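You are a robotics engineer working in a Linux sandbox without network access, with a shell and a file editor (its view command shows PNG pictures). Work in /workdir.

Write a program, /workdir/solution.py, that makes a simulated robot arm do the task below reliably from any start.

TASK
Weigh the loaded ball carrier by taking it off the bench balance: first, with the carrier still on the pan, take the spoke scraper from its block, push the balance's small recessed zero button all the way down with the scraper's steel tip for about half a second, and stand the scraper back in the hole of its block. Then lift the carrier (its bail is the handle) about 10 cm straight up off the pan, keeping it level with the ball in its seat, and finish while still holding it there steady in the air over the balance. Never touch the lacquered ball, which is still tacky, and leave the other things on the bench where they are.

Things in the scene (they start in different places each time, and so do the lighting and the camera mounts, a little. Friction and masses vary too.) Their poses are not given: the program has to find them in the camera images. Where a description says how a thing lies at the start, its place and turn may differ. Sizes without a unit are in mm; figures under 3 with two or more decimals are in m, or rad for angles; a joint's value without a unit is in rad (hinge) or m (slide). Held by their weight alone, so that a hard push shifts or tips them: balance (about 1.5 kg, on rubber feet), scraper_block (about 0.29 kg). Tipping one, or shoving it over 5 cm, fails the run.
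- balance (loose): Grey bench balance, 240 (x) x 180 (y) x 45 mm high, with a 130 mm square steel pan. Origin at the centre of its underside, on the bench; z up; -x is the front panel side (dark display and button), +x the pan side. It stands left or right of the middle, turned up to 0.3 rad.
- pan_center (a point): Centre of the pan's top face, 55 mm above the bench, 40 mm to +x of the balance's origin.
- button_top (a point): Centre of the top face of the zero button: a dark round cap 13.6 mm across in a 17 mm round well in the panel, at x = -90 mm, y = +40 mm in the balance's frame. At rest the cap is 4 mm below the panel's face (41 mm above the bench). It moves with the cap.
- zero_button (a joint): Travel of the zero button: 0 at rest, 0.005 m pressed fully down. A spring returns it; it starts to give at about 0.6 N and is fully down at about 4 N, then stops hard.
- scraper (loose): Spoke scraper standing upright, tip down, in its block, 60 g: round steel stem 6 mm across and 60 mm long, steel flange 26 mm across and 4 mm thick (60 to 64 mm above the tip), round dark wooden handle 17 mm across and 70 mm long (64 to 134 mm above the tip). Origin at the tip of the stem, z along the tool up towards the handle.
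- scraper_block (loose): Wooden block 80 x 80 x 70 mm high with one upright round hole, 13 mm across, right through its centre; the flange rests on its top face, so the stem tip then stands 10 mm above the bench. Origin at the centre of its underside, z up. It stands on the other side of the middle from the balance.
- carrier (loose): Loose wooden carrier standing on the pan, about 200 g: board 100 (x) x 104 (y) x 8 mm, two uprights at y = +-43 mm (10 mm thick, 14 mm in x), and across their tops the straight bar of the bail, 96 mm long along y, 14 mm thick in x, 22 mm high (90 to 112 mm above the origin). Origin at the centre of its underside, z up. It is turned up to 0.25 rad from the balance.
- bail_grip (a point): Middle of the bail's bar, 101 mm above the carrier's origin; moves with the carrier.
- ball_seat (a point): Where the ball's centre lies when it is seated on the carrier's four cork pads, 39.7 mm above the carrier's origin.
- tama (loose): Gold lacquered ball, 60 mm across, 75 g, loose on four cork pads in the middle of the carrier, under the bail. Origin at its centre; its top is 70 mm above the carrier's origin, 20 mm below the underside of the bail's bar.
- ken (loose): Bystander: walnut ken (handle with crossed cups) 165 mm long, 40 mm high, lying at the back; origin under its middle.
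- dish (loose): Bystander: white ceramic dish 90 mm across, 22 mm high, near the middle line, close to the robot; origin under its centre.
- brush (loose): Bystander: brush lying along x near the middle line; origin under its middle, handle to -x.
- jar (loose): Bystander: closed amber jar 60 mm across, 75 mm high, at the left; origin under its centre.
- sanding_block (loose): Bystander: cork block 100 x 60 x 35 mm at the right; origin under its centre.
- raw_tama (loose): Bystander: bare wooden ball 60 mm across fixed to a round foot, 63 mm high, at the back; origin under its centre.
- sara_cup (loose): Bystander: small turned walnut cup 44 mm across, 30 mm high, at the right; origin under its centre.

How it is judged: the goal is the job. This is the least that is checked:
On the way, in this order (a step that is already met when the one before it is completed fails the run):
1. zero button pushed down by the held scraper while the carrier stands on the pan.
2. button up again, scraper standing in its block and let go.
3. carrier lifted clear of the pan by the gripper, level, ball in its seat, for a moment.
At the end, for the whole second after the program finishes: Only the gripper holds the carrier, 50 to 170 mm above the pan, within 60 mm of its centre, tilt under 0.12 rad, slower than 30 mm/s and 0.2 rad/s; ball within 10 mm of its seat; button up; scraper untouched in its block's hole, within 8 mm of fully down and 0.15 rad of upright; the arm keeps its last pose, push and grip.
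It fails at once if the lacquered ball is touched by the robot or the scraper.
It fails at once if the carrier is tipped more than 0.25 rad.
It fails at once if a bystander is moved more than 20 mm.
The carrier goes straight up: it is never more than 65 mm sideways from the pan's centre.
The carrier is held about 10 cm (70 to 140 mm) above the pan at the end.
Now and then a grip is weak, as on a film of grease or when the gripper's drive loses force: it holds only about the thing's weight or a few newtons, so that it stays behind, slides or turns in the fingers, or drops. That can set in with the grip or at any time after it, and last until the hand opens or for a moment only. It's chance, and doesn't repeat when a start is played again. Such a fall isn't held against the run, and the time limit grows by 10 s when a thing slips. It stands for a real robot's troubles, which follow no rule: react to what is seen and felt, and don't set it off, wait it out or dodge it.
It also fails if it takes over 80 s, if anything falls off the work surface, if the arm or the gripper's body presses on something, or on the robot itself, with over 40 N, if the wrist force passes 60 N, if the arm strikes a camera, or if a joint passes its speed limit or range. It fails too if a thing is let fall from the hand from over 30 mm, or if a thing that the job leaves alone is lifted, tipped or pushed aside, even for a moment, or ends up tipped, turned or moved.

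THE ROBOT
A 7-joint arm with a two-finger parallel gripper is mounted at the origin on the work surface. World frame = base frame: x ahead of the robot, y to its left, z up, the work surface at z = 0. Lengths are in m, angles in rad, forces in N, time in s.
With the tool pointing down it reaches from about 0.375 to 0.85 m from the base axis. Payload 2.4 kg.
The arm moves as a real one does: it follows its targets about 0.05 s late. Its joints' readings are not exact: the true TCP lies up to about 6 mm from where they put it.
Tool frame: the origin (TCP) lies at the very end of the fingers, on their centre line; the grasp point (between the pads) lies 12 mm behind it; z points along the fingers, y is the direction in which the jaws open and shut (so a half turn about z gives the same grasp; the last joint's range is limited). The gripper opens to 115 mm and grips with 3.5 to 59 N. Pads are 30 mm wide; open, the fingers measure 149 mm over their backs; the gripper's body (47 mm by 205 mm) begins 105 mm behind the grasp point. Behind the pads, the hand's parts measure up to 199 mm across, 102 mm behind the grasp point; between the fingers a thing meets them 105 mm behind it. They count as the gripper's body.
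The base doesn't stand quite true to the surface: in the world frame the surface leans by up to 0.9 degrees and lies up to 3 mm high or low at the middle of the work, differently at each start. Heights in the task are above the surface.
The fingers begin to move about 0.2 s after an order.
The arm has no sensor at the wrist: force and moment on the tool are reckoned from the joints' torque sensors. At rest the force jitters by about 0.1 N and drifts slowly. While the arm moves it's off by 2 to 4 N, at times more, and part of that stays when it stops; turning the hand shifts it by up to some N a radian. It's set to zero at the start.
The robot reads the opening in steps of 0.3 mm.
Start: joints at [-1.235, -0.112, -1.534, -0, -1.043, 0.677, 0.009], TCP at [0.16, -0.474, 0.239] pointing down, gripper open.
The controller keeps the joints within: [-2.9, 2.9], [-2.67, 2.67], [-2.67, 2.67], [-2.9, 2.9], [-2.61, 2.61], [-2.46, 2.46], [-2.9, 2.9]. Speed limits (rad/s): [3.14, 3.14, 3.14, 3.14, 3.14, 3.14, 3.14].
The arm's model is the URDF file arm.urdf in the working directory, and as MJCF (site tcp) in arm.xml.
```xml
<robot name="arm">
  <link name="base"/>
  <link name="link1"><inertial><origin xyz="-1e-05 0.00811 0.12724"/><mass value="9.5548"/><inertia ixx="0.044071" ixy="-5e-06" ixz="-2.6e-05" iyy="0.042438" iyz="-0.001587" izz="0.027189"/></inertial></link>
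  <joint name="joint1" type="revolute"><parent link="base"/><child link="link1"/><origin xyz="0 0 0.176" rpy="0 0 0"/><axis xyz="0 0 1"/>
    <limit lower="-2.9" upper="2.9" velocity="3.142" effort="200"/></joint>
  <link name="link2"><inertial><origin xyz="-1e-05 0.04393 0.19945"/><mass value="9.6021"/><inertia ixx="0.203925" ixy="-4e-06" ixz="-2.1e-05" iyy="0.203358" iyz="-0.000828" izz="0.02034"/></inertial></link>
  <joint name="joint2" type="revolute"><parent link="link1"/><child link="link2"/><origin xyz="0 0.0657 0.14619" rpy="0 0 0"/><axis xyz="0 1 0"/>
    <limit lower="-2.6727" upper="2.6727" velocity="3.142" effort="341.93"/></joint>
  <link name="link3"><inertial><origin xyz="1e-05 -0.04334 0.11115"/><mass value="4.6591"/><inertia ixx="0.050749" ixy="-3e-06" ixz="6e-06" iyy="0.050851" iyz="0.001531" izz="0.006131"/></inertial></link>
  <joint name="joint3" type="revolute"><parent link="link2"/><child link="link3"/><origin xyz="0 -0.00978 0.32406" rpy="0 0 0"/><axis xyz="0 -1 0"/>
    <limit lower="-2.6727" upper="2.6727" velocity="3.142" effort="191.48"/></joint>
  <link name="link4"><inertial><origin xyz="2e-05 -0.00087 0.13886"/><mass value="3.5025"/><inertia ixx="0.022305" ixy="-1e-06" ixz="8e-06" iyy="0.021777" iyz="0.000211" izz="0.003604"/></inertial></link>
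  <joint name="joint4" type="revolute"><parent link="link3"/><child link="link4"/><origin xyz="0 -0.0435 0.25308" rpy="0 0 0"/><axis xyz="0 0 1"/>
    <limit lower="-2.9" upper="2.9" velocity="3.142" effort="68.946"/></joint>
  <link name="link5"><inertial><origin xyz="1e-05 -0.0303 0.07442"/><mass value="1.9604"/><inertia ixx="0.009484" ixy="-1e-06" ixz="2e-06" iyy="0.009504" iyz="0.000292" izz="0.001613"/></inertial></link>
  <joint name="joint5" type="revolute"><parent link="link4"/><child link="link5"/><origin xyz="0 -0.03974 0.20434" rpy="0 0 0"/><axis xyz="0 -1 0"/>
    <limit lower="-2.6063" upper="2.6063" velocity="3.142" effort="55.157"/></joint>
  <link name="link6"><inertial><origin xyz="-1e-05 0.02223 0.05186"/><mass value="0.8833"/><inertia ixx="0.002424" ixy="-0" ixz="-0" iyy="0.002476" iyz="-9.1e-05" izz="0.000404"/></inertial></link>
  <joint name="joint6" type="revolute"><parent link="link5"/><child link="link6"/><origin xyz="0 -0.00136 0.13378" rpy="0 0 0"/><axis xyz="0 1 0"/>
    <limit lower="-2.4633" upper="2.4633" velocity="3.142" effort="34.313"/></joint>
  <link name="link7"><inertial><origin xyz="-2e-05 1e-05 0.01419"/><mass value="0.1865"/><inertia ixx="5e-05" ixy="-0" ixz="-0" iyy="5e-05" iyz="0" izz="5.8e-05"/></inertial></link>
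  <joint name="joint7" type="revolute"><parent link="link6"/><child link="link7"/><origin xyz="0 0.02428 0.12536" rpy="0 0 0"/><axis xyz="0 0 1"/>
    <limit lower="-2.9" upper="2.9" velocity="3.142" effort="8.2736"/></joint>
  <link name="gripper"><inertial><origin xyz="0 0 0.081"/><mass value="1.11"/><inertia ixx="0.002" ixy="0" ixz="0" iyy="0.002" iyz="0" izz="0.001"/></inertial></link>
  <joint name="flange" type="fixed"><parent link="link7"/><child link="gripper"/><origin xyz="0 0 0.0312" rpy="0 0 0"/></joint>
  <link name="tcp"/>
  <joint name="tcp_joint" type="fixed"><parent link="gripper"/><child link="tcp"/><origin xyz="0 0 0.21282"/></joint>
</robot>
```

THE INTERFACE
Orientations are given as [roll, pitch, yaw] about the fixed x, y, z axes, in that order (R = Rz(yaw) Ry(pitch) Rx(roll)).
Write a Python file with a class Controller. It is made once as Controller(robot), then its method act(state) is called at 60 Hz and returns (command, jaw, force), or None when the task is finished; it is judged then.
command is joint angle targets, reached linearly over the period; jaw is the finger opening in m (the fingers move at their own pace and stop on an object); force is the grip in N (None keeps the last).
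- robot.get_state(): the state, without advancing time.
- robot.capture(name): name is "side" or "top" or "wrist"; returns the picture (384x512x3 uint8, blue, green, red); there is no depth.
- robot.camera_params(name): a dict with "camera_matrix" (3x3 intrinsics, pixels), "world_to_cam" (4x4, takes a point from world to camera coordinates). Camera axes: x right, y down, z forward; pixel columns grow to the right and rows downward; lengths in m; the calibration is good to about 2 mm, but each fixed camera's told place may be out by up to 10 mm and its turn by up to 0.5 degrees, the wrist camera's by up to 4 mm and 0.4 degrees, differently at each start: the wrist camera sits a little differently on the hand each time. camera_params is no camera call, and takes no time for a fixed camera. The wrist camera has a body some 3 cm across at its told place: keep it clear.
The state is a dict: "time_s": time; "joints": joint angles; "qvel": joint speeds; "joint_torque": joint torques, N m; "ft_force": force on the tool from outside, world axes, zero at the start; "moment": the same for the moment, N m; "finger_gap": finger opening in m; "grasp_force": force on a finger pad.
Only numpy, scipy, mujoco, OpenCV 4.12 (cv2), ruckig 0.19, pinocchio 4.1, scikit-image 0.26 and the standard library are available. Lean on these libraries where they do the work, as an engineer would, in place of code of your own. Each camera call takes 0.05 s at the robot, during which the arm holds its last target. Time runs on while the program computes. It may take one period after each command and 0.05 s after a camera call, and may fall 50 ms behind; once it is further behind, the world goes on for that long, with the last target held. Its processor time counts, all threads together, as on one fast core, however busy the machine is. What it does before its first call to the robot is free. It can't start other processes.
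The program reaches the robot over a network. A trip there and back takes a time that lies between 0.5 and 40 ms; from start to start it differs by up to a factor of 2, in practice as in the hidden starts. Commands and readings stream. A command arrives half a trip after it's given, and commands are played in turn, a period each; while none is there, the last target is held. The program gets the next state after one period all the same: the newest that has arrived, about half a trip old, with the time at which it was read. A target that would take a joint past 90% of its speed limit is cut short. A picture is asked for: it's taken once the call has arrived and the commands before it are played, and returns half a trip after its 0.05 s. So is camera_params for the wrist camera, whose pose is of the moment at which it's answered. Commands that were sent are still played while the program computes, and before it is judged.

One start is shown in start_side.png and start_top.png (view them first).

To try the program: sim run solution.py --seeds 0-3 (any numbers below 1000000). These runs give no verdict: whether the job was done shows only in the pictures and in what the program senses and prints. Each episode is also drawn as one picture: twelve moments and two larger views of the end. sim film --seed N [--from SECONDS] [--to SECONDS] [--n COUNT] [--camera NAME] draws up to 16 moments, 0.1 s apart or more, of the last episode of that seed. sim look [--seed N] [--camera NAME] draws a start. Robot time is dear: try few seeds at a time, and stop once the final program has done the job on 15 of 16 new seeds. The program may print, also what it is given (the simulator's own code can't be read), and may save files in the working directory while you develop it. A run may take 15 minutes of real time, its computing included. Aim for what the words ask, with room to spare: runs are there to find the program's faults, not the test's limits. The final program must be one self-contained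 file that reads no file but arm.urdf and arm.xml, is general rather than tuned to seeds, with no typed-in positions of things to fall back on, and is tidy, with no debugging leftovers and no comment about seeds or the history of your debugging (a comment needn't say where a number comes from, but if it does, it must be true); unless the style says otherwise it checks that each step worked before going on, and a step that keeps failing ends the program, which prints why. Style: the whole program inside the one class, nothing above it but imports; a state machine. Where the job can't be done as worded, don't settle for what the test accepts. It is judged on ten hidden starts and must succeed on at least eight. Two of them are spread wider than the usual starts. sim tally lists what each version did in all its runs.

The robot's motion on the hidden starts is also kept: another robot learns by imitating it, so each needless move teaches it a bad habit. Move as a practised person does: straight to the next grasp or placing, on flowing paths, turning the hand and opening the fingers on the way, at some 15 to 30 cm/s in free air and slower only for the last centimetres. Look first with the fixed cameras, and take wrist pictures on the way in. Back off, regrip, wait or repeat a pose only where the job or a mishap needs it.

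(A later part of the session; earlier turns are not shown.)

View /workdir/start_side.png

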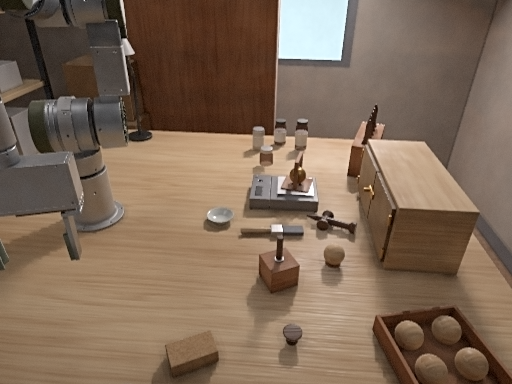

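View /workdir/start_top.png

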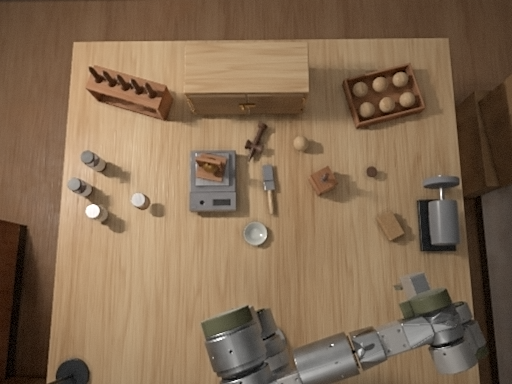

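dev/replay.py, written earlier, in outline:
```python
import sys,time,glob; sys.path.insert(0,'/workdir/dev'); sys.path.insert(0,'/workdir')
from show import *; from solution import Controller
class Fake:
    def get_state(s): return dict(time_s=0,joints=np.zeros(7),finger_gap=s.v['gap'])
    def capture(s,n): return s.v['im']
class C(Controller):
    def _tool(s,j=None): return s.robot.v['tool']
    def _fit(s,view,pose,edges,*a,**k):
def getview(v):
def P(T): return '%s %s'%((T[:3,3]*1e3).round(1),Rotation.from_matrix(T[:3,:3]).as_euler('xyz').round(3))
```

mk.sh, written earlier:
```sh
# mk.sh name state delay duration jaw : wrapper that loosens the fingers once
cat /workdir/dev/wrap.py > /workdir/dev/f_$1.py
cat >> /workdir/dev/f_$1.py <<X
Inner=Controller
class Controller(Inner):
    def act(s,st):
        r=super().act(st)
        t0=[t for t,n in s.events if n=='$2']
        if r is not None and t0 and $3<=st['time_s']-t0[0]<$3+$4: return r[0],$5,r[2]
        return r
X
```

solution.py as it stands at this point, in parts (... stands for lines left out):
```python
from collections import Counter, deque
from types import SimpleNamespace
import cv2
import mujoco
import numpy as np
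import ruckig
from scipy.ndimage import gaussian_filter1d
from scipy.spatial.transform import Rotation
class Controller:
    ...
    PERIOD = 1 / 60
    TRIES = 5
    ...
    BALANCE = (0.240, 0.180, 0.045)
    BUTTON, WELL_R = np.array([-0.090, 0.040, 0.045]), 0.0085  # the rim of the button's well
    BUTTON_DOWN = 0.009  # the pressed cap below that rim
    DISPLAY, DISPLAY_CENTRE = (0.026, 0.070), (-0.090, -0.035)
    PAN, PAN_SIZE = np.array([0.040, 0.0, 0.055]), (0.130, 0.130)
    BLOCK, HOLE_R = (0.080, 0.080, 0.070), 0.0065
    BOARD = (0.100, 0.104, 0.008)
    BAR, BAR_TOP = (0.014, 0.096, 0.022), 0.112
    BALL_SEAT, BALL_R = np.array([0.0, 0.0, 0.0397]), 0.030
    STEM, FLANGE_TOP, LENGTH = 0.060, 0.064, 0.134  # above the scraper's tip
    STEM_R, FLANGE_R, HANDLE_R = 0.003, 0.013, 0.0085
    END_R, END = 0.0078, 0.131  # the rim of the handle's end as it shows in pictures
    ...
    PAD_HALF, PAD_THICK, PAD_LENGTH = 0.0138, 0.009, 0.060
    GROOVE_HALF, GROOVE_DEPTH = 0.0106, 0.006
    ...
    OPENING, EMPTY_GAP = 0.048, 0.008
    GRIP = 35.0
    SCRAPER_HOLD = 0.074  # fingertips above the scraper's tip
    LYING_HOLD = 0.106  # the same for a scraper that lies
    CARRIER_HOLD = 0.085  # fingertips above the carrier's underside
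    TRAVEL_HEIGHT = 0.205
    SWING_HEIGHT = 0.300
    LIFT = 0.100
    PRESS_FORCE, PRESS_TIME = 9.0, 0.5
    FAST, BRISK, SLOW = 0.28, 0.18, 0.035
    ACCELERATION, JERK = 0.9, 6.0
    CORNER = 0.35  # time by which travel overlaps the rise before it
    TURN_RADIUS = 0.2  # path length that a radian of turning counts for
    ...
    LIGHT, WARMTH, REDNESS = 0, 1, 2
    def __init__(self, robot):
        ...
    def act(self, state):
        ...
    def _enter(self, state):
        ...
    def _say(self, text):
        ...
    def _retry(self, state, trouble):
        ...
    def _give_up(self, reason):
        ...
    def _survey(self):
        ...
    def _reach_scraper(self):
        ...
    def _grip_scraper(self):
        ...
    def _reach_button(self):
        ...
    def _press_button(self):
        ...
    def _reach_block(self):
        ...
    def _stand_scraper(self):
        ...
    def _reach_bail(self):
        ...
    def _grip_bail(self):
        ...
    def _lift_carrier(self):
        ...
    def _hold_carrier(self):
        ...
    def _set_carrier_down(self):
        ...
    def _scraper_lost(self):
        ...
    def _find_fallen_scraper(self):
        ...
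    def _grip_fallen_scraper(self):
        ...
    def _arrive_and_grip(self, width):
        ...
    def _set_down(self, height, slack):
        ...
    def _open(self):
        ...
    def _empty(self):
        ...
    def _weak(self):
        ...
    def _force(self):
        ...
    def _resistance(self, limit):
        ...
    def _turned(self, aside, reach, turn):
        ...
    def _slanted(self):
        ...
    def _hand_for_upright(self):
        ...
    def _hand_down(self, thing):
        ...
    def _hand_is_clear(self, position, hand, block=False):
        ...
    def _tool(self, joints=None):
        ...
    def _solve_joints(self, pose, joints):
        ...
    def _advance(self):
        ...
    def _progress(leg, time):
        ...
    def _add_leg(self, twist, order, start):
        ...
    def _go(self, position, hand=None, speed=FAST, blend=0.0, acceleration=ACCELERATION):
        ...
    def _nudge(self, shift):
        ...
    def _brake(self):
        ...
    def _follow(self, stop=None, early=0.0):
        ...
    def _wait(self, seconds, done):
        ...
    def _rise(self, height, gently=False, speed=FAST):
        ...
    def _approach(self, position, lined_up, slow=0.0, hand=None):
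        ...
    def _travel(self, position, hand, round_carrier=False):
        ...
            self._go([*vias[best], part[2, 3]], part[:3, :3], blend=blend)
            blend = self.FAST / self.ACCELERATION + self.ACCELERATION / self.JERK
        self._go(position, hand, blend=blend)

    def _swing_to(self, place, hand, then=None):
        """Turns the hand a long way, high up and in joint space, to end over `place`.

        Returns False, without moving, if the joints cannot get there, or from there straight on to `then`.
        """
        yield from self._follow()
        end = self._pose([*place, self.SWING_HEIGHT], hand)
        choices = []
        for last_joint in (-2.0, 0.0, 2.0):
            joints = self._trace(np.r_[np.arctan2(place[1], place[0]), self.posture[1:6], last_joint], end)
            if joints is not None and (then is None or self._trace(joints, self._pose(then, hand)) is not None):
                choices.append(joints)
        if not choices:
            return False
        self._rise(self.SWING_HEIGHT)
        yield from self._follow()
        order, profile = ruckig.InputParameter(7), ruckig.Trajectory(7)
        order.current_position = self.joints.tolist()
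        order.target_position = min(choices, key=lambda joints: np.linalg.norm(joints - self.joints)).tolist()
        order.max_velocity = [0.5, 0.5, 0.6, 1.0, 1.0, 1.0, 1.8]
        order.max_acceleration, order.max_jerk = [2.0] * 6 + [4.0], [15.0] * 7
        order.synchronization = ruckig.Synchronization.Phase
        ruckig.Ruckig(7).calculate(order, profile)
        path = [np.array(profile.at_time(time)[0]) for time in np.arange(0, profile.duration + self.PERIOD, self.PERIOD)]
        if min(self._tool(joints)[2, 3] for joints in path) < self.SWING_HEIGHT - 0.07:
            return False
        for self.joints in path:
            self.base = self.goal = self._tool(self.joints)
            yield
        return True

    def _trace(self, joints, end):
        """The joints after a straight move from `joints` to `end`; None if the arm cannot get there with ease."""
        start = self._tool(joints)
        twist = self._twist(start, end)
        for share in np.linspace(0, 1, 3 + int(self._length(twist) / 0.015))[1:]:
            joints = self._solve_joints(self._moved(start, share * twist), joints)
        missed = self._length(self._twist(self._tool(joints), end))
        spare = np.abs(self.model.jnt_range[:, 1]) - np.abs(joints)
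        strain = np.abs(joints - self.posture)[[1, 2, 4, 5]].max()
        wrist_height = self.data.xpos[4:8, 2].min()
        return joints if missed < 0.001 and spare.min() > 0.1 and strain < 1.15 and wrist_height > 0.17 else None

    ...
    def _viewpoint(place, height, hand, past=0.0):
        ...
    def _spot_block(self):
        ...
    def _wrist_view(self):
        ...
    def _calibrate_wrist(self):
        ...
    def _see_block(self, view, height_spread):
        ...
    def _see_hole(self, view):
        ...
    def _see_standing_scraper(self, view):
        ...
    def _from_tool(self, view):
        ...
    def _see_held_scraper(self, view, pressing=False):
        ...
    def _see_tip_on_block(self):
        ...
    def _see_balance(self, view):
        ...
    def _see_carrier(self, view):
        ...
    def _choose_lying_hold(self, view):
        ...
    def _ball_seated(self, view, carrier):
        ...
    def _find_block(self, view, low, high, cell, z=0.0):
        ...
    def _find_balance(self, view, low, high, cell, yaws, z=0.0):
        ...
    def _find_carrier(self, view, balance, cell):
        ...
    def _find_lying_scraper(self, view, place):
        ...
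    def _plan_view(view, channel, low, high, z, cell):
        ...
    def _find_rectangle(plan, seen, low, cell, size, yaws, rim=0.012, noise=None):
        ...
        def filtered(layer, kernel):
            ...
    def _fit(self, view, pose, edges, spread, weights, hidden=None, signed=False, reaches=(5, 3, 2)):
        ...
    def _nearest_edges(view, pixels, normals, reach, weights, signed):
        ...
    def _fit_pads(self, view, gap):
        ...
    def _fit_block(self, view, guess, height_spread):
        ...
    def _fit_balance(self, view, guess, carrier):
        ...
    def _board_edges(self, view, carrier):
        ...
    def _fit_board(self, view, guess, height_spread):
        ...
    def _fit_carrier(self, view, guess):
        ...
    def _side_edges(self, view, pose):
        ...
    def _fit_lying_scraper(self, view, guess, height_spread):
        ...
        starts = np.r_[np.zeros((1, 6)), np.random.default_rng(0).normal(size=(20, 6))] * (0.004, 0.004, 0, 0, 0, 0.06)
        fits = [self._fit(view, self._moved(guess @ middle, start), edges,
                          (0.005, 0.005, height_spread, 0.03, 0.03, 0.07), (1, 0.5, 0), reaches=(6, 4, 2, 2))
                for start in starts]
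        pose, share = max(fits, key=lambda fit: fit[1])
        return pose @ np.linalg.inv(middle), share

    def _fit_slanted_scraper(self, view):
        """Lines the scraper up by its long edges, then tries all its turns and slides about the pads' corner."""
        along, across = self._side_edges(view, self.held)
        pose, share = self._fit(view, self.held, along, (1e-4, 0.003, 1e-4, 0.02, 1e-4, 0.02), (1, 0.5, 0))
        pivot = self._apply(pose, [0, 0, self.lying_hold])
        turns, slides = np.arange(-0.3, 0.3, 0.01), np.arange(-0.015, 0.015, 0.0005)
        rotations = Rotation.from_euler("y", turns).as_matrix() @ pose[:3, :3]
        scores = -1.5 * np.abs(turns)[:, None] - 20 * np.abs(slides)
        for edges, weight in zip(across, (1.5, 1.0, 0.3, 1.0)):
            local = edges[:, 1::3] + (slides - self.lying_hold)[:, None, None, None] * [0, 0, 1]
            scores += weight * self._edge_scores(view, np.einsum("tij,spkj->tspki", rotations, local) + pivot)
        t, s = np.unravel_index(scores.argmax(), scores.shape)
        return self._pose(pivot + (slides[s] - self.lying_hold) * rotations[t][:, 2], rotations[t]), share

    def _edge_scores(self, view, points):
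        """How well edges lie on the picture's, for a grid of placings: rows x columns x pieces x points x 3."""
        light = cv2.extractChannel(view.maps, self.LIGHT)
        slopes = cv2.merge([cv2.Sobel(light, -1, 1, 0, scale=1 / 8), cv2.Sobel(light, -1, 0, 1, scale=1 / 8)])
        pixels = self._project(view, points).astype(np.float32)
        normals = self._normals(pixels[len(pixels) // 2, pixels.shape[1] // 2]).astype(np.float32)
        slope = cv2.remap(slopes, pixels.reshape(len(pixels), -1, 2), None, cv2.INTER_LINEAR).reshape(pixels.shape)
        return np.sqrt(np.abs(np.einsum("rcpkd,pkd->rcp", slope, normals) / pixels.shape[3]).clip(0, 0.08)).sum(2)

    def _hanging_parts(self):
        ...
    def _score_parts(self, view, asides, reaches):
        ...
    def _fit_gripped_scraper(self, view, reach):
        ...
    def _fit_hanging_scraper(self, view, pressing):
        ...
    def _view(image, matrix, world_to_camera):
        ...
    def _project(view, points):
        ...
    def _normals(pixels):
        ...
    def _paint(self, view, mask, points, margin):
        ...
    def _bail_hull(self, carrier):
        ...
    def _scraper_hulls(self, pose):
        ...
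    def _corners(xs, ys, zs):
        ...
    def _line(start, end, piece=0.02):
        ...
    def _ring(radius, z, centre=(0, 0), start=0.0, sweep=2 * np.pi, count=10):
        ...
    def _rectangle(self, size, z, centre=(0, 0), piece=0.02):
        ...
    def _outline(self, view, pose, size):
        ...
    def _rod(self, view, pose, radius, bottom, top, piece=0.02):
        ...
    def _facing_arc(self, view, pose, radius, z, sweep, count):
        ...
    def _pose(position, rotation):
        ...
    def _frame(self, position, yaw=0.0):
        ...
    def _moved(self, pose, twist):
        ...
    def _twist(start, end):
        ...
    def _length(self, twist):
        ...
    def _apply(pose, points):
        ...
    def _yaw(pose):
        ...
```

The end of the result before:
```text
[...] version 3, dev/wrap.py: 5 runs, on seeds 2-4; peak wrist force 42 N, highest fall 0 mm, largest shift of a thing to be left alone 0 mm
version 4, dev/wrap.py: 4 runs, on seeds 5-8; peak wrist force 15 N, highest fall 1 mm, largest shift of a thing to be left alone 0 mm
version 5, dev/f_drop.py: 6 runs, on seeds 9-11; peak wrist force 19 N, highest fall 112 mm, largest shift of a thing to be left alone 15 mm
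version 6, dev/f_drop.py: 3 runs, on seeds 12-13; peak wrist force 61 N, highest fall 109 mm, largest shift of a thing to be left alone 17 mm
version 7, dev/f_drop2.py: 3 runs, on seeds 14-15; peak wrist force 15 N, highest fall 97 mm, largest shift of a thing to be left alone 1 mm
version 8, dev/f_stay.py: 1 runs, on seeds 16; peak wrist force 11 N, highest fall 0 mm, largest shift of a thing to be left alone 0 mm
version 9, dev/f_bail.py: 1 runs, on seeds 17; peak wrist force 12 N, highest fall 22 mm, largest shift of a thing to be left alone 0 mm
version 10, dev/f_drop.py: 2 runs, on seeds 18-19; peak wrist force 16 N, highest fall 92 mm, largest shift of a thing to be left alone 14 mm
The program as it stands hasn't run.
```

```bash
cd /workdir && ls -lt dev /tmp/*.py | head -40; ls -t data | head -40; cat dev/show.py dev/ed.py
```

```text
-rw-r--r-- 1 agent agent  1263 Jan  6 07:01 /tmp/a.py
-rw-r--r-- 1 agent agent 36200 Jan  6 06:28 /tmp/sol2.py

dev:
total 100
-rw-r--r-- 1 agent agent  1908 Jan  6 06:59 f_drop.py
-rw-r--r-- 1 agent agent  1905 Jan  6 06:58 f_drop2.py
-rw-r--r-- 1 agent agent  1907 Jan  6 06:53 f_bail.py
-rw-r--r-- 1 agent agent  1906 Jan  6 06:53 f_stay.py
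-rw-r--r-- 1 agent agent  2381 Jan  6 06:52 replay.py
-rw-r--r-- 1 agent agent  1442 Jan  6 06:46 toptest.py
-rw-r--r-- 1 agent agent   396 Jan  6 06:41 mk.sh
-rw-r--r-- 1 agent agent   285 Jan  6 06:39 ed.py
-rw-r--r-- 1 agent agent  1653 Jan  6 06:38 wrap.py
-rw-r--r-- 1 agent agent  1707 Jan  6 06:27 show.py
-rw-r--r-- 1 agent agent 22659 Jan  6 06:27 top.py
-rw-r--r-- 1 agent agent 13632 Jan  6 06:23 vis.py
-rw-r--r-- 1 agent agent   529 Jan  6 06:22 draw.py
-rw-r--r-- 1 agent agent   728 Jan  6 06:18 plot.py
-rw-r--r-- 1 agent agent  4003 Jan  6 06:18 probe1.py
-rw-r--r-- 1 agent agent   298 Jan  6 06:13 kin.py
-rw-r--r-- 1 agent agent   499 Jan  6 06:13 probe0.py
r_068_648_18824.pkl
r_088_994_18797.pkl
r_851_652_18764.pkl
r_332_840_18741.pkl
r_168_676_18547.pkl
r_655_914_18513.pkl
r_851_652_18475.pkl
r_027_700_18469.pkl
r_151_902_18401.pkl
r_245_999_18111.pkl
r_894_739_18090.pkl
r_782_655_18083.pkl
top
r_782_655_17675.pkl
r_245_999_17670.pkl
r_413_754_17607.pkl
r_772_922_17606.pkl
r_670_867_17605.pkl
r_643_841_17605.pkl
r_739_832_16972.pkl
r_989_660_16970.pkl
r_358_943_16966.pkl
r_358_943_16853.pkl
r_989_660_16849.pkl
p1_3.pkl
p1_2.pkl
p1_1.pkl
p1_0.pkl
p0_1.pkl
p0_0.pkl
import sys; sys.path.insert(0,'/workdir/dev')
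from kin import *; from plot import *; import pickle,glob
from scipy.spatial.transform import Rotation
def load(k): return pickle.load(open(glob.glob(f'/workdir/data/r_*{k}*.pkl')[-1],'rb'))
def sig(D,t0=0,t1=99):
    L=[l for l in D['log'] if t0<=l[0]['time_s']<=t1]; t=[l[0]['time_s'] for l in L]
    P=np.array([fk(l[0]['joints'])[:3,3] for l in L]); C=np.array([l[2][:3,3] for l in L])
    sp=np.r_[0,np.linalg.norm(np.diff(C,axis=0),axis=1)*60]
    return np.vstack([plot(t,np.c_[P[:,2],C[:,2]],'z',h=160),plot(t,sp,'speed',h=120),plot(t,np.clip((P-C)*1000,-5,5),'err',h=160),plot(t,[l[0]['ft_force'] for l in L],'F'),plot(t,[[l[0]['finger_gap']*1e3,l[0]['grasp_force']] for l in L],'gap,grip',h=140)])
def views(D,box=(120,70,260,220),k=2,n=4,sel=None):
    o=[]; x,y,w,h=box
    for i,v in enumerate(D['views']):
        if v['tool'] is None or (sel and i not in sel): continue
        im=cv2.resize(v['im'][y:y+h,x:x+w],None,fx=k,fy=k,interpolation=cv2.INTER_CUBIC)
        for nm,T,sh,px in v['fits']:
            print(i,'%.1f'%v['t'],v['state'],nm,(T[:3,3]*1e3).round(1),Rotation.from_matrix(T[:3,:3]).as_euler('xyz').round(3),round(sh,2))
            for p in px: cv2.polylines(im,[((p[1:-1]-[x,y]+.5)*k*16-8).astype('i4')],False,(0,255,0),1,cv2.LINE_AA,4)
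        cv2.putText(im,'%d %.1f %s'%(i,v['t'],v['state']),(3,14),0,.5,(0,255,255)); o.append(im)
    while len(o)%n: o.append(o[0]*0)
    return np.vstack([np.hstack(o[i:i+n]) for i in range(0,len(o),n)])
if __name__=='__main__':
    Ds=[load(k) for k in sys.argv[1:]]
    cv2.imwrite('/tmp/s.png',np.vstack([sig(D) for D in Ds])); cv2.imwrite('/tmp/v.png',np.vstack([views(D) for D in Ds]))
class Ed:
    def __init__(s,p='/workdir/solution.py'): s.p=p; s.s=open(p).read()
    def R(s,a,b):
        assert a in s.s,a
        s.s=s.s.replace(a,b)
    def B(s,a,b,new):
        i=s.s.index(a); j=s.s.index(b,i); s.s=s.s[:i]+new+s.s[j:]
    def save(s): open(s.p,'w').write(s.s)
```

```bash
cd /workdir && cat /tmp/a.py; python3 -c "
import pickle,glob
for f in sorted(glob.glob('data/r_*.pkl'),key=lambda f:f[-9:]):
    D=pickle.load(open(f,'rb')); print(f,' '.join('%s@%.0f'%(e[1],e[0]) for e in D['events']))
" | tail -12
```

```text
import sys; sys.path.insert(0,'/workdir/dev')
from replay import *
o=[]
for k in ('18111','18083','18741','18824','18797'):
    D=load(k); v=[v for v in D['views'] if v['state']=='_reach_block'][0]; c,w=getview(v); c.lying_hold=.106
    print(P(c.held)); c._see_held_scraper(w); print('  ',P(c.held),c.fits[0][2])
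    l=c._from_tool(w); al,ac=c._side_edges(l,c.held); v['fits']=[('',c.held,0,c._project(l,c._apply(c.held,np.concatenate([al]+ac))))]; D['views']=[v]
    o.append(views(D,box=(170,40,100,260),k=3,n=1))
cv2.imwrite('/tmp/v.png',np.hstack(o))
D=load('18764'); c,w=getview(D['views'][-1]); c.posture=D['log'][0][1]
for lean in(.75,.55,.35):
  c.held=c._turned(-.106*np.cos(lean),.106*np.sin(lean),lean-np.pi/2+.08); c.goal=D['log'][-1][2]; del_=C._tool; C._tool=Controller._tool
  up=c._hand_for_upright(); stand=c._apply(c.block,[0,0,.01]); r=[]
  for t in np.arange(12)*np.pi/6:
    hand=Rotation.from_euler('z',t).as_matrix()@up; end=stand-hand@c.held[:3,3]; ok=False
    for lj in(-2,0,2):
        j=c._trace(np.r_[np.arctan2(end[1],end[0]),c.posture[1:6],lj],c._pose([*end[:2],.3],hand))
        ok|=j is not None and c._trace(j,c._pose(end,hand)) is not None
    r.append((int(c._hand_is_clear(end,hand)),int(ok)))
  print(lean,r); C._tool=del_
data/r_782_655_18083.pkl _reach_scraper@0 _grip_scraper@3 _reach_button@4 _find_fallen_scraper@7 _find_fallen_scraper@8 _grip_fallen_scraper@10 _reach_block@18 _stand_scraper@19 _reach_block@19 _stand_scraper@20 _reach_block@21 _stand_scraper@22 _reach_block@23 _stand_scraper@24 _reach_block@25 _stand_scraper@26 None@27
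data/r_894_739_18090.pkl _reach_scraper@0 _grip_scraper@2 _reach_button@4 _find_fallen_scraper@6 _find_fallen_scraper@7 _grip_fallen_scraper@9 _find_fallen_scraper@12 _grip_fallen_scraper@15 _find_fallen_scraper@18 _grip_fallen_scraper@20 _find_fallen_scraper@23 _grip_fallen_scraper@27 _find_fallen_scraper@29 _grip_fallen_scraper@32 None@35
data/r_245_999_18111.pkl _reach_scraper@0 _grip_scraper@4 _reach_button@5 _find_fallen_scraper@8 _grip_fallen_scraper@9 _reach_block@20 _stand_scraper@20 _reach_block@22 _stand_scraper@23 _reach_scraper@29 _grip_scraper@30 _reach_button@32 _press_button@34 _reach_block@36 _stand_scraper@39 _reach_bail@41 _grip_bail@43 _lift_carrier@45 _set_carrier_down@45 _reach_bail@46 _grip_bail@47 _lift_carrier@48 _hold_carrier@49 None@50
data/r_151_902_18401.pkl _reach_scraper@0 _grip_scraper@3 _reach_button@6 _find_fallen_scraper@7 None@9
data/r_027_700_18469.pkl _reach_scraper@0 _grip_scraper@3 _reach_button@6 _press_button@8 _reach_block@10 _reach_scraper@12 _find_fallen_scraper@13 _grip_fallen_scraper@15 None@15
data/r_851_652_18475.pkl _reach_scraper@0 _grip_scraper@4 _reach_button@7 _press_button@9 _reach_block@11 _find_fallen_scraper@13 _grip_fallen_scraper@15 None@22
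data/r_655_914_18513.pkl _reach_scraper@0 _grip_scraper@3 _reach_scraper@6 _grip_scraper@7 _reach_button@10 _press_button@12 _reach_block@14 _stand_scraper@17 _reach_bail@19 _grip_bail@21 _lift_carrier@23 _hold_carrier@24 None@25
data/r_168_676_18547.pkl _reach_scraper@0 _grip_scraper@2 _reach_button@5 _press_button@7 _reach_block@9 _stand_scraper@12 _reach_bail@14 _grip_bail@17 _lift_carrier@18 _set_carrier_down@19 _reach_bail@20 _grip_bail@21 _lift_carrier@22 _hold_carrier@23 None@24
data/r_332_840_18741.pkl _reach_scraper@0 _grip_scraper@4 _reach_button@7 _find_fallen_scraper@8 _grip_fallen_scraper@10 _reach_block@21 _stand_scraper@22 _stand_scraper@24 _stand_scraper@26 _stand_scraper@28 _reach_scraper@30 _grip_scraper@35 _reach_button@38 _press_button@40 _reach_block@42 _stand_scraper@45 _reach_bail@47 _grip_bail@51 _lift_carrier@52 _hold_carrier@53 None@54
data/r_851_652_18764.pkl _reach_scraper@0 _grip_scraper@4 _reach_button@7 _press_button@9 _reach_block@11 _find_fallen_scraper@13 _grip_fallen_scraper@16 None@22
data/r_088_994_18797.pkl _reach_scraper@0 _grip_scraper@4 _reach_button@6 _find_fallen_scraper@7 _grip_fallen_scraper@9 _reach_block@21 _stand_scraper@22 _stand_scraper@24 _stand_scraper@25 _stand_scraper@27 _stand_scraper@28 None@30
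data/r_068_648_18824.pkl _reach_scraper@0 _grip_scraper@4 _reach_button@6 _find_fallen_scraper@8 _grip_fallen_scraper@10 _reach_block@21 _stand_scraper@22 _stand_scraper@24 _reach_scraper@26 _grip_scraper@31 _reach_button@34 _press_button@36 _reach_block@37 _stand_scraper@40 _reach_bail@42 _grip_bail@45 _lift_carrier@47 _hold_carrier@48 _set_carrier_down@48 _reach_bail@50 _grip_bail@50 _lift_carrier@52 _hold_carrier@53 None@54
```

```bash
cd /workdir && cp solution.py /tmp/sol3.py && python3 - <<'E'
import sys; sys.path.insert(0,'dev')
from ed import Ed
e=Ed()
e.B('    def _fit_slanted_scraper','    def _edge_scores','''    def _fit_slanted_scraper(self, view):
        """Tries all the scraper's turns and slides between the pads, and lines it up by its long edges."""
        pose, share = self.held, 0.0
        turns, slides = np.arange(-0.4, 0.4, 0.01), np.arange(-0.015, 0.015, 0.0005)
        for _ in range(2):
            along, across = self._side_edges(view, pose)
            pose, share = self._fit(view, pose, along, (1e-4, 0.003, 1e-4, 0.02, 1e-4, 0.02), (1, 0.5, 0))
            pivot = self._apply(pose, [0, 0, self.lying_hold])
            rotations = Rotation.from_euler("y", turns).as_matrix() @ pose[:3, :3]
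            scores = -0.5 * np.abs(turns)[:, None] - 10 * np.abs(slides)
            for edges, weight in zip(across, (1.5, 1.0, 0.3, 1.0)):
                local = edges[:, 1::3] + (slides - self.lying_hold)[:, None, None, None] * [0, 0, 1]
                scores += weight * self._edge_scores(view, np.einsum("tij,spkj->tspki", rotations, local) + pivot)
            t, s = np.unravel_index(scores.argmax(), scores.shape)
            pose = self._pose(pivot + (slides[s] - self.lying_hold) * rotations[t][:, 2], rotations[t])
        return pose, share

''')
e.B('        if not choices:\n            return False\n        self._rise(self.SWING','    def _trace','''        if choices:
            self._rise(self.SWING_HEIGHT)
            yield from self._follow()
        for choice in sorted(choices, key=lambda joints: np.linalg.norm(joints - self.joints)):
            path = self._joint_path(choice)
            if min(self._tool(joints)[2, 3] for joints in path) > self.SWING_HEIGHT - 0.09:
                for self.joints in path:
                    self.base = self.goal = self._tool(self.joints)
                    yield
                return True
        return False

    def _joint_path(self, end):
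        order, profile = ruckig.InputParameter(7), ruckig.Trajectory(7)
        order.current_position, order.target_position = self.joints.tolist(), end.tolist()
        order.max_velocity = [0.5, 0.5, 0.6, 1.0, 1.0, 1.0, 1.8]
        order.max_acceleration, order.max_jerk = [2.0] * 6 + [4.0], [15.0] * 7
        order.synchronization = ruckig.Synchronization.Phase
        ruckig.Ruckig(7).calculate(order, profile)
        times = np.arange(0, profile.duration + self.PERIOD, self.PERIOD)
        return [np.array(profile.at_time(time)[0]) for time in times]

''')
e.R("Returns False, without moving, if the joints cannot get there, or from there straight on to `then`.","Returns False if the joints cannot get there with the hand kept high, or from there straight on to `then`.")
e.save()
E
sed -i '/^D=load(.18764.)/,$d' /tmp/a.py; python3 /tmp/a.py
cat > /tmp/b.py <<'E'
import sys; sys.path.insert(0,'/workdir/dev')
from replay import *
D=load('18764'); c,w=getview(D['views'][-1]); c.posture=D['log'][0][1]; c.joints=D['log'][-1][1]; C._tool=Controller._tool
print(c.joints, D['log'][-1][2], c.block[:3,3], c.carrier[:3,3])
for lean in(.75,.55,.35):
  c.held=c._turned(-.106*np.cos(lean),.106*np.sin(lean),lean-np.pi/2+.08); c.goal=D['log'][-1][2]
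  up=c._hand_for_upright(); stand=c._apply(c.block,[0,0,.01]); r=[]
  for t in np.arange(12)*np.pi/6:
    hand=Rotation.from_euler('z',t).as_matrix()@up; end=stand-hand@c.held[:3,3]; ok=[]
    for lj in(-2,0,2):
        j=c._trace(np.r_[np.arctan2(end[1],end[0]),c.posture[1:6],lj],c._pose([*end[:2],.3],hand))
        if j is not None and c._trace(j,c._pose(end,hand)) is not None: ok.append(round(min(c._tool(q)[2,3] for q in c._joint_path(j)),2))
    r.append((int(c._hand_is_clear(end,hand)),ok))
  print(lean,r)
E
python3 /tmp/b.py
```

View /tmp/v.png

```text
[-93.3   0.   50.6] [ 3.142 -1.042  0.   ]
   [-94.1  -0.9  52.3] [ 3.138 -1.032  0.   ] 0.7777777777777778
0 20.4 _reach_block  [-94.1  -0.9  52.3] [ 3.138 -1.032  0.   ] 0
[-89.7   0.   51.5] [ 3.142 -1.074  0.   ]
   [-103.     1.6   15.6] [ 3.133 -1.434  0.003] 0.7777777777777778
0 18.7 _reach_block  [-103.     1.6   15.6] [ 3.133 -1.434  0.003] 0
[-75.8   0.   73.5] [ 3.142 -0.819  0.   ]
   [-53.2  -0.3  87. ] [ 3.131 -0.569  0.   ] 0.3888888888888889
0 22.3 _reach_block  [-53.2  -0.3  87. ] [ 3.131 -0.569  0.   ] 0
[-86.5   0.   60.7] [ 3.142 -0.942  0.   ]
   [-86.8   0.8  63.6] [ 3.131 -0.922 -0.   ] 0.7777777777777778
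0 21.8 _reach_block  [-86.8   0.8  63.6] [ 3.131 -0.922 -0.   ] 0
[-84.4   0.   81.2] [ 3.142 -0.814  0.   ]
   [-92.   -0.5  77.8] [-3.137 -0.884  0.   ] 0.8888888888888888
0 21.5 _reach_block  [-92.   -0.5  77.8] [-3.137 -0.884  0.   ] 0
[ 0.6649  0.2415 -1.1148 -0.2746 -1.0128  1.0083  2.2587] [[ 0.1066  0.9935 -0.0389  0.4917]
 [ 0.9333 -0.1134 -0.3407  0.227 ]
 [-0.3429 -0.     -0.9394  0.3   ]
 [ 0.      0.      0.      1.    ]] [ 0.4956  0.3178 -0.0067] [ 0.586  -0.1903  0.0517]
0.75 [(1, [np.float64(0.24), np.float64(0.24)]), (1, [np.float64(0.25), np.float64(0.24)]), (1, [np.float64(0.26), np.float64(0.26)]), (1, [np.float64(0.28), np.float64(0.28), np.float64(0.28)]), (1, []), (1, []), (1, [np.float64(0.3), np.float64(0.3), np.float64(0.3)]), (1, [np.float64(0.29), np.float64(0.29)]), (1, [np.float64(0.29), np.float64(0.29)]), (1, [np.float64(0.29), np.float64(0.29)]), (1, [np.float64(0.29), np.float64(0.29)]), (1, [np.float64(0.26), np.float64(0.26)])]
0.55 [(1, [np.float64(0.22), np.float64(0.22)]), (1, [np.float64(0.23), np.float64(0.23)]), (1, [np.float64(0.25), np.float64(0.25)]), (1, []), (1, []), (1, []), (1, [np.float64(0.3), np.float64(0.3), np.float64(0.3)]), (1, [np.float64(0.29), np.float64(0.29)]), (1, [np.float64(0.28), np.float64(0.28)]), (1, [np.float64(0.29), np.float64(0.29)]), (1, []), (1, [np.float64(0.25), np.float64(0.25)])]
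0.35 [(1, [np.float64(0.2), np.float64(0.2)]), (1, [np.float64(0.21), np.float64(0.21)]), (1, [np.float64(0.24), np.float64(0.24)]), (1, []), (1, []), (1, []), (1, []), (1, [np.float64(0.28), np.float64(0.28)]), (1, [np.float64(0.27), np.float64(0.27)]), (1, [np.float64(0.28), np.float64(0.28)]), (1, []), (1, [])]
```

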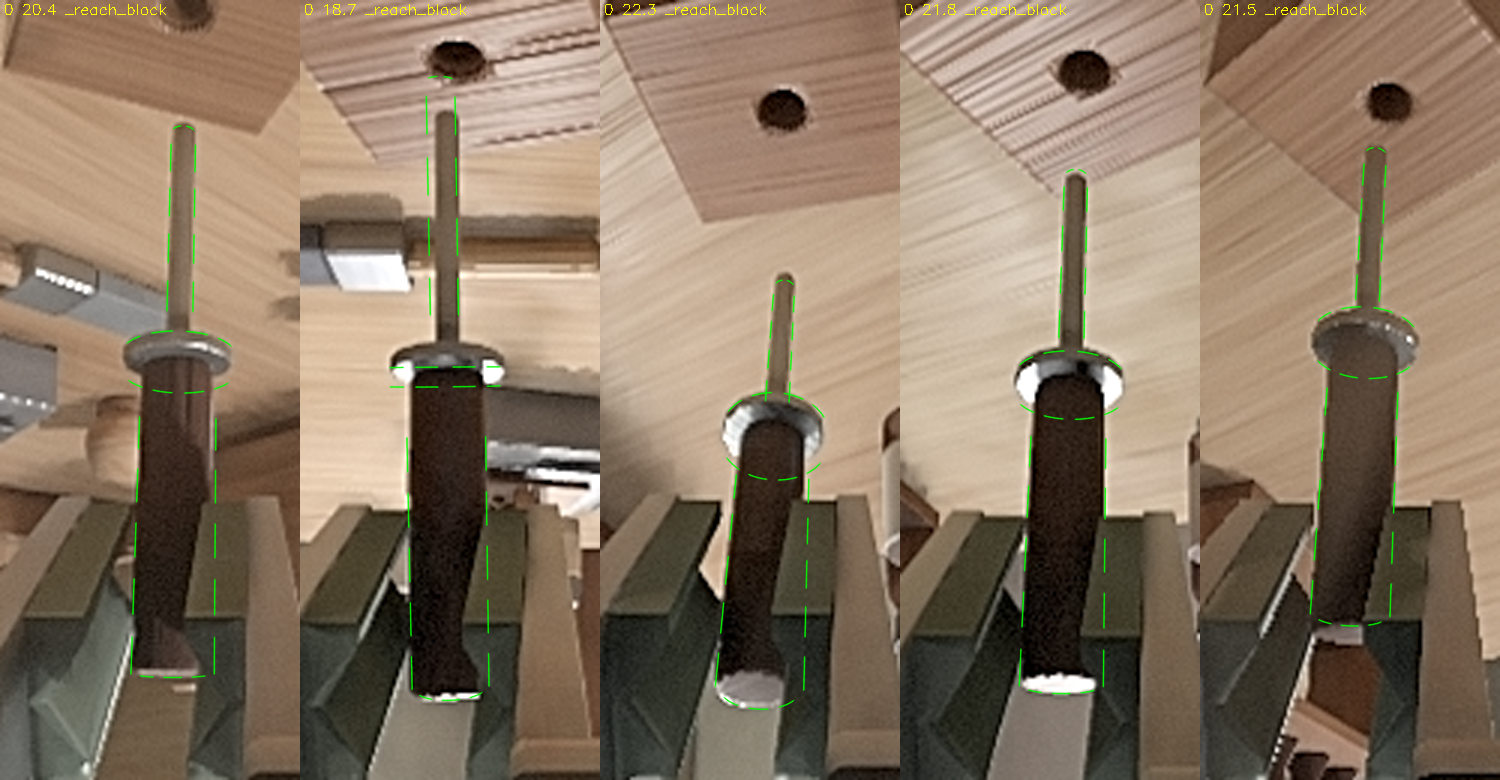

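```bash
cd /workdir && python3 - <<'E'
import sys; sys.path.insert(0,'dev')
from ed import Ed
e=Ed()
e.R('''            for edges, weight in zip(across, (1.5, 1.0, 0.3, 1.0)):
''','''            stem = self._rod(view, pose, self.STEM_R, 0.0, 0.024, 0.012)
            for edges, weight in zip(across + [stem], (1.5, 1.0, 0.3, 1.0, 1.0)):
''')
e.R('''            pose, share = self._fit_slanted_scraper(local)
        else:
            pose, share = self._fit_hanging_scraper(local, pressing)
            if share > 0.5 and np.linalg.norm(pose[:3, 3] - self.held[:3, 3]) > 0.004:
                self._say("the scraper has shifted in the fingers")
        if share > 0.5:
            self.held = pose
''','''            pose, share = self._fit_slanted_scraper(local)
            if share > 0.3:
                self.held = pose
        else:
            pose, share = self._fit_hanging_scraper(local, pressing)
            if share > 0.5:
                if np.linalg.norm(pose[:3, 3] - self.held[:3, 3]) > 0.004:
                    self._say("the scraper has shifted in the fingers")
                self.held = pose
''')
e.save()
E
python3 /tmp/a.py; tail -7 dev/f_drop2.py;  tail -7 dev/f_drop.py
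```

View /tmp/v.png

```text
[-93.3   0.   50.6] [ 3.142 -1.042  0.   ]
   [-94.1  -0.9  52.3] [ 3.138 -1.032  0.   ] 0.7777777777777778
0 20.4 _reach_block  [-94.1  -0.9  52.3] [ 3.138 -1.032  0.   ] 0
[-89.7   0.   51.5] [ 3.142 -1.074  0.   ]
   [-89.2   4.3  52.4] [ 3.109 -1.064  0.001] 0.7777777777777778
0 18.7 _reach_block  [-89.2   4.3  52.4] [ 3.109 -1.064  0.001] 0
[-75.8   0.   73.5] [ 3.142 -0.819  0.   ]
   [-53.2  -0.3  87. ] [ 3.131 -0.569  0.   ] 0.3888888888888889
0 22.3 _reach_block  [-53.2  -0.3  87. ] [ 3.131 -0.569  0.   ] 0
[-86.5   0.   60.7] [ 3.142 -0.942  0.   ]
   [-86.8   0.8  63.6] [ 3.131 -0.922 -0.   ] 0.7777777777777778
0 21.8 _reach_block  [-86.8   0.8  63.6] [ 3.131 -0.922 -0.   ] 0
[-84.4   0.   81.2] [ 3.142 -0.814  0.   ]
   [-92.   -0.3  77.9] [-3.138 -0.884  0.   ] 0.8888888888888888
0 21.5 _reach_block  [-92.   -0.3  77.9] [-3.138 -0.884  0.   ] 0
Inner=Controller
class Controller(Inner):
    def act(s,st):
        r=super().act(st)
        t0=[t for t,n in s.events if n=='_reach_block']
        if r is not None and t0 and 1.7<=st['time_s']-t0[0]<1.7+0.3: return r[0],0.022,r[2]
        return r
Inner=Controller
class Controller(Inner):
    def act(s,st):
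        r=super().act(st)
        t0=[t for t,n in s.events if n=='_reach_button']
        if r is not None and t0 and 0.15<=st['time_s']-t0[0]<0.15+0.3: return r[0],0.022,r[2]
        return r
```

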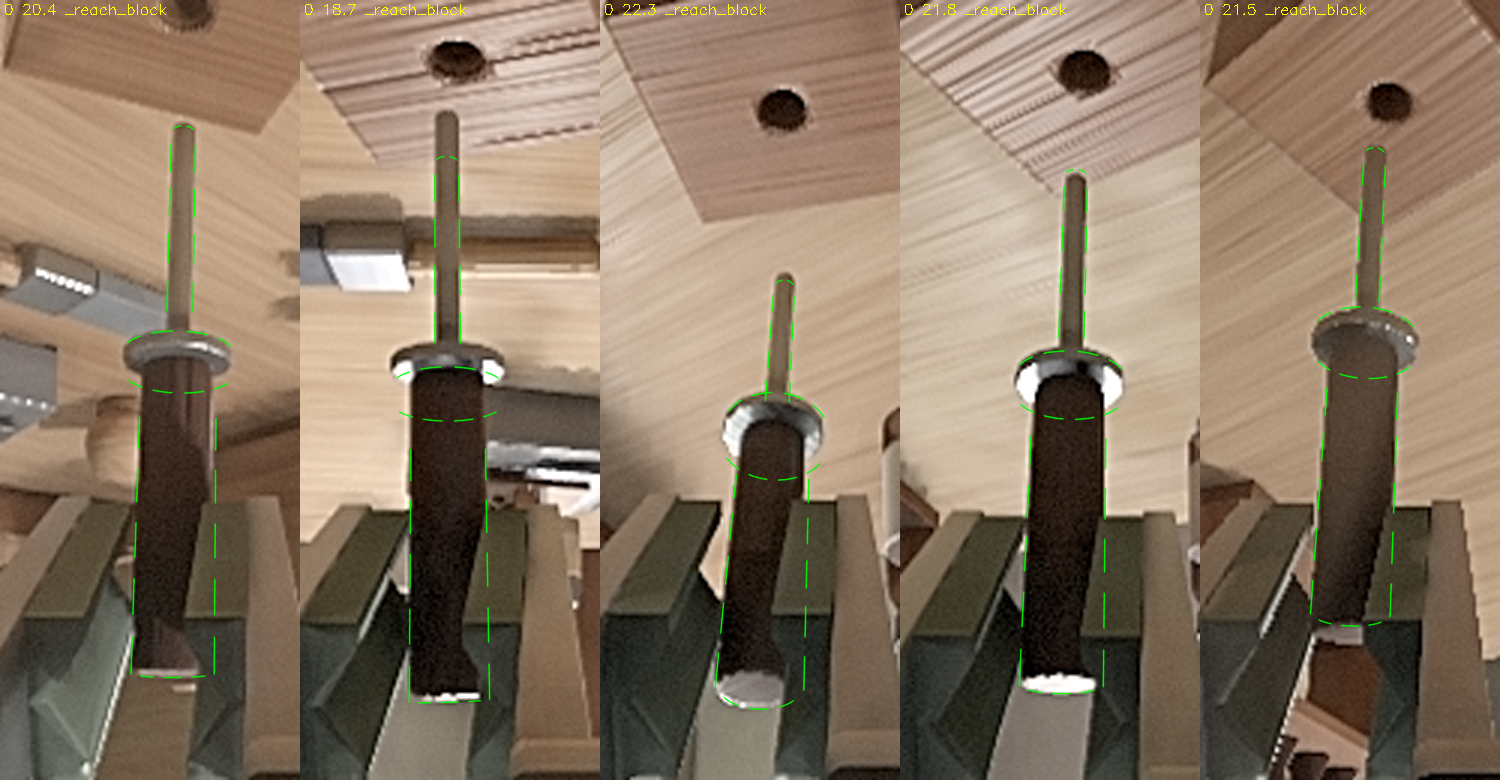

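```bash
cd /workdir && python3 - <<'E'
import sys; sys.path.insert(0,'dev')
from ed import Ed
e=Ed()
e.R('''            stem = self._rod(view, pose, self.STEM_R, 0.0, 0.024, 0.012)
            for edges, weight in zip(across + [stem], (1.5, 1.0, 0.3, 1.0, 1.0)):
''','''            stem, past_tip = (self._rod(view, pose, self.STEM_R, z, z + 0.008) for z in (0.0, -0.010))
            for edges, weight in zip(across + [stem, past_tip], (1.5, 1.0, 0.3, 1.0, 2.0, -2.0)):
''')
e.save()
E
python3 /tmp/a.py
```

View /tmp/v.png

```text
[-93.3   0.   50.6] [ 3.142 -1.042  0.   ]
   [-96.2  -1.   48.6] [ 3.138 -1.072  0.   ] 0.7777777777777778
0 20.4 _reach_block  [-96.2  -1.   48.6] [ 3.138 -1.072  0.   ] 0
[-89.7   0.   51.5] [ 3.142 -1.074  0.   ]
   [-98.5   3.4  39.4] [ 3.118 -1.214  0.001] 0.7777777777777778
0 18.7 _reach_block  [-98.5   3.4  39.4] [ 3.118 -1.214  0.001] 0
[-75.8   0.   73.5] [ 3.142 -0.819  0.   ]
   [-56.6  -0.8  84.8] [ 3.136 -0.609  0.   ] 0.3888888888888889
0 22.3 _reach_block  [-56.6  -0.8  84.8] [ 3.136 -0.609  0.   ] 0
[-86.5   0.   60.7] [ 3.142 -0.942  0.   ]
   [-86.2   0.9  64.5] [ 3.131 -0.912  0.   ] 0.7777777777777778
0 21.8 _reach_block  [-86.2   0.9  64.5] [ 3.131 -0.912  0.   ] 0
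[-84.4   0.   81.2] [ 3.142 -0.814  0.   ]
   [-93.3  -0.5  76.2] [-3.137 -0.904  0.   ] 0.8888888888888888
0 21.5 _reach_block  [-93.3  -0.5  76.2] [-3.137 -0.904  0.   ] 0
```

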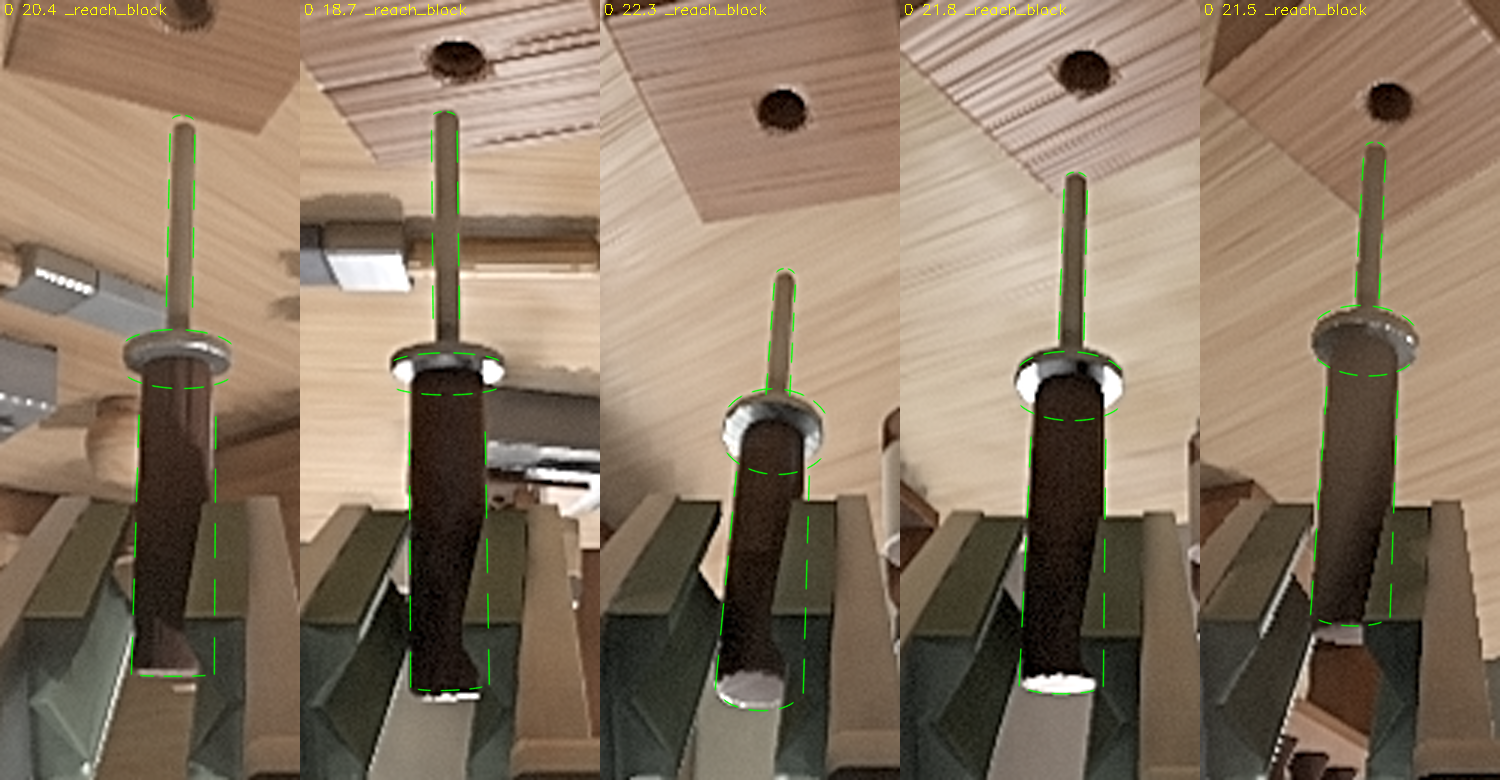

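```bash
cd /workdir && sed -i 's/for z in (0.0, -0.010))/for z in (0.0, -0.012))/' solution.py && python3 /tmp/a.py | grep '^  ' 
sh dev/mk.sh drop _reach_button 0.15 0.3 0.022; sh dev/mk.sh drop2 _reach_block 1.7 0.3 0.022
cat dev/wrap.py > dev/f_flip.py; cat >> dev/f_flip.py <<'X'
Inner=Controller
class Controller(Inner):
    def __init__(s,r):
        super().__init__(r); s.quarter_turn=-np.pi/2
X
sim run dev/f_drop.py --seeds 19; sim run dev/f_drop2.py --seeds 14; sim run dev/f_flip.py --seeds 14
```

```text
   [-94.7  -1.3  51.3] [ 3.141 -1.042  0.   ] 0.7777777777777778
   [-97.9   3.6  39.3] [ 3.116 -1.214  0.001] 0.7777777777777778
   [-55.8  -0.5  85.3] [ 3.133 -0.599  0.   ] 0.3888888888888889
   [-86.8   0.8  63.6] [ 3.131 -0.922 -0.   ] 0.7777777777777778
   [-92.3  -0.3  78.2] [-3.138 -0.884  0.   ] 0.8888888888888888
seed 19: ran (57.6 s, 0.58 s of it while the program computed)
  peaks (forces smoothed over 0.04 s; joint_speed as a share of its limit): {'wrist_N': 18.0, 'joint_speed': 0.57}
  printed:
    9.0 s: the grip on the scraper gave way
    13.6 s: the scraper slipped out of the fingers
    37.7 s: the grip on the scraper gave way
    45.2 s: balance zeroed, the tip 6.4 mm down the well and 1.6 mm off centre
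    50.1 s: scraper back in its block
    56.1 s: done: carrier held 100 mm above the pan, swung by 0.006 rad, ball in its seat
    /workdir/data/r_088_994_19093.pkl _reach_scraper@0.2 _grip_scraper@3.5 _reach_scraper@9.0 _grip_scraper@9.9 _reach_button@12.6 _find_fallen_scraper@13.6 _grip_fallen_scraper@15.8 _reach_block@27.1 _stand_scraper@27.8 _reach_scraper@30.6 _grip_scraper@35.3 _reach_scraper@37.7 _grip_scraper@38.6 _reach_button@41.3 _press_button@43.3 _reach_block@45.2 _stand_scraper@48.0 _reach_bail@50.1 _grip_bail@52.9 _lift_carrier@54.4 _hold_carrier@55.7 None@56.1
seed 19 drawn, picture: /workdir/pics/film_32_19.png
1 run
seed 14: ran (25.09 s, 1.56 s of it while the program computed)
  peaks (forces smoothed over 0.04 s; joint_speed as a share of its limit): {'wrist_N': 11.52, 'joint_speed': 0.25}
  printed:
    10.9 s: balance zeroed, the tip 9.8 mm down the well and 0.9 mm off centre
    13.6 s: the scraper slipped out of the fingers
    23.6 s: stopping: the hand cannot turn the fallen scraper upright over its block
    /workdir/data/r_851_652_19129.pkl _reach_scraper@0.2 _grip_scraper@3.8 _reach_button@6.6 _press_button@8.8 _reach_block@10.9 _find_fallen_scraper@13.6 _grip_fallen_scraper@16.8 None@23.6
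seed 14 drawn, picture: /workdir/pics/film_33_14.png
1 run
seed 14: ran (27.45 s)
  peaks (forces smoothed over 0.04 s; joint_speed as a share of its limit): {'wrist_N': 40.54, 'joint_speed': 0.2}
  printed:
    5.8 s: the fingers missed the scraper's handle
    11.8 s: the scraper has shifted in the fingers
    13.7 s: balance zeroed, the tip 6.1 mm down the well and 1.0 mm off centre
    18.1 s: the scraper did not enter the hole
    19.9 s: scraper back in its block
    26.0 s: done: carrier held 100 mm above the pan, swung by 0.009 rad, ball in its seat
    /workdir/data/r_851_652_19168.pkl _reach_scraper@0.2 _grip_scraper@4.5 _reach_scraper@5.8 _grip_scraper@6.8 _reach_button@9.6 _press_button@11.8 _reach_block@13.7 _stand_scraper@16.7 _stand_scraper@18.1 _reach_bail@19.9 _grip_bail@22.9 _lift_carrier@24.3 _hold_carrier@25.6 None@26.0
seed 14 drawn, picture: /workdir/pics/film_34_14.png
1 run
```

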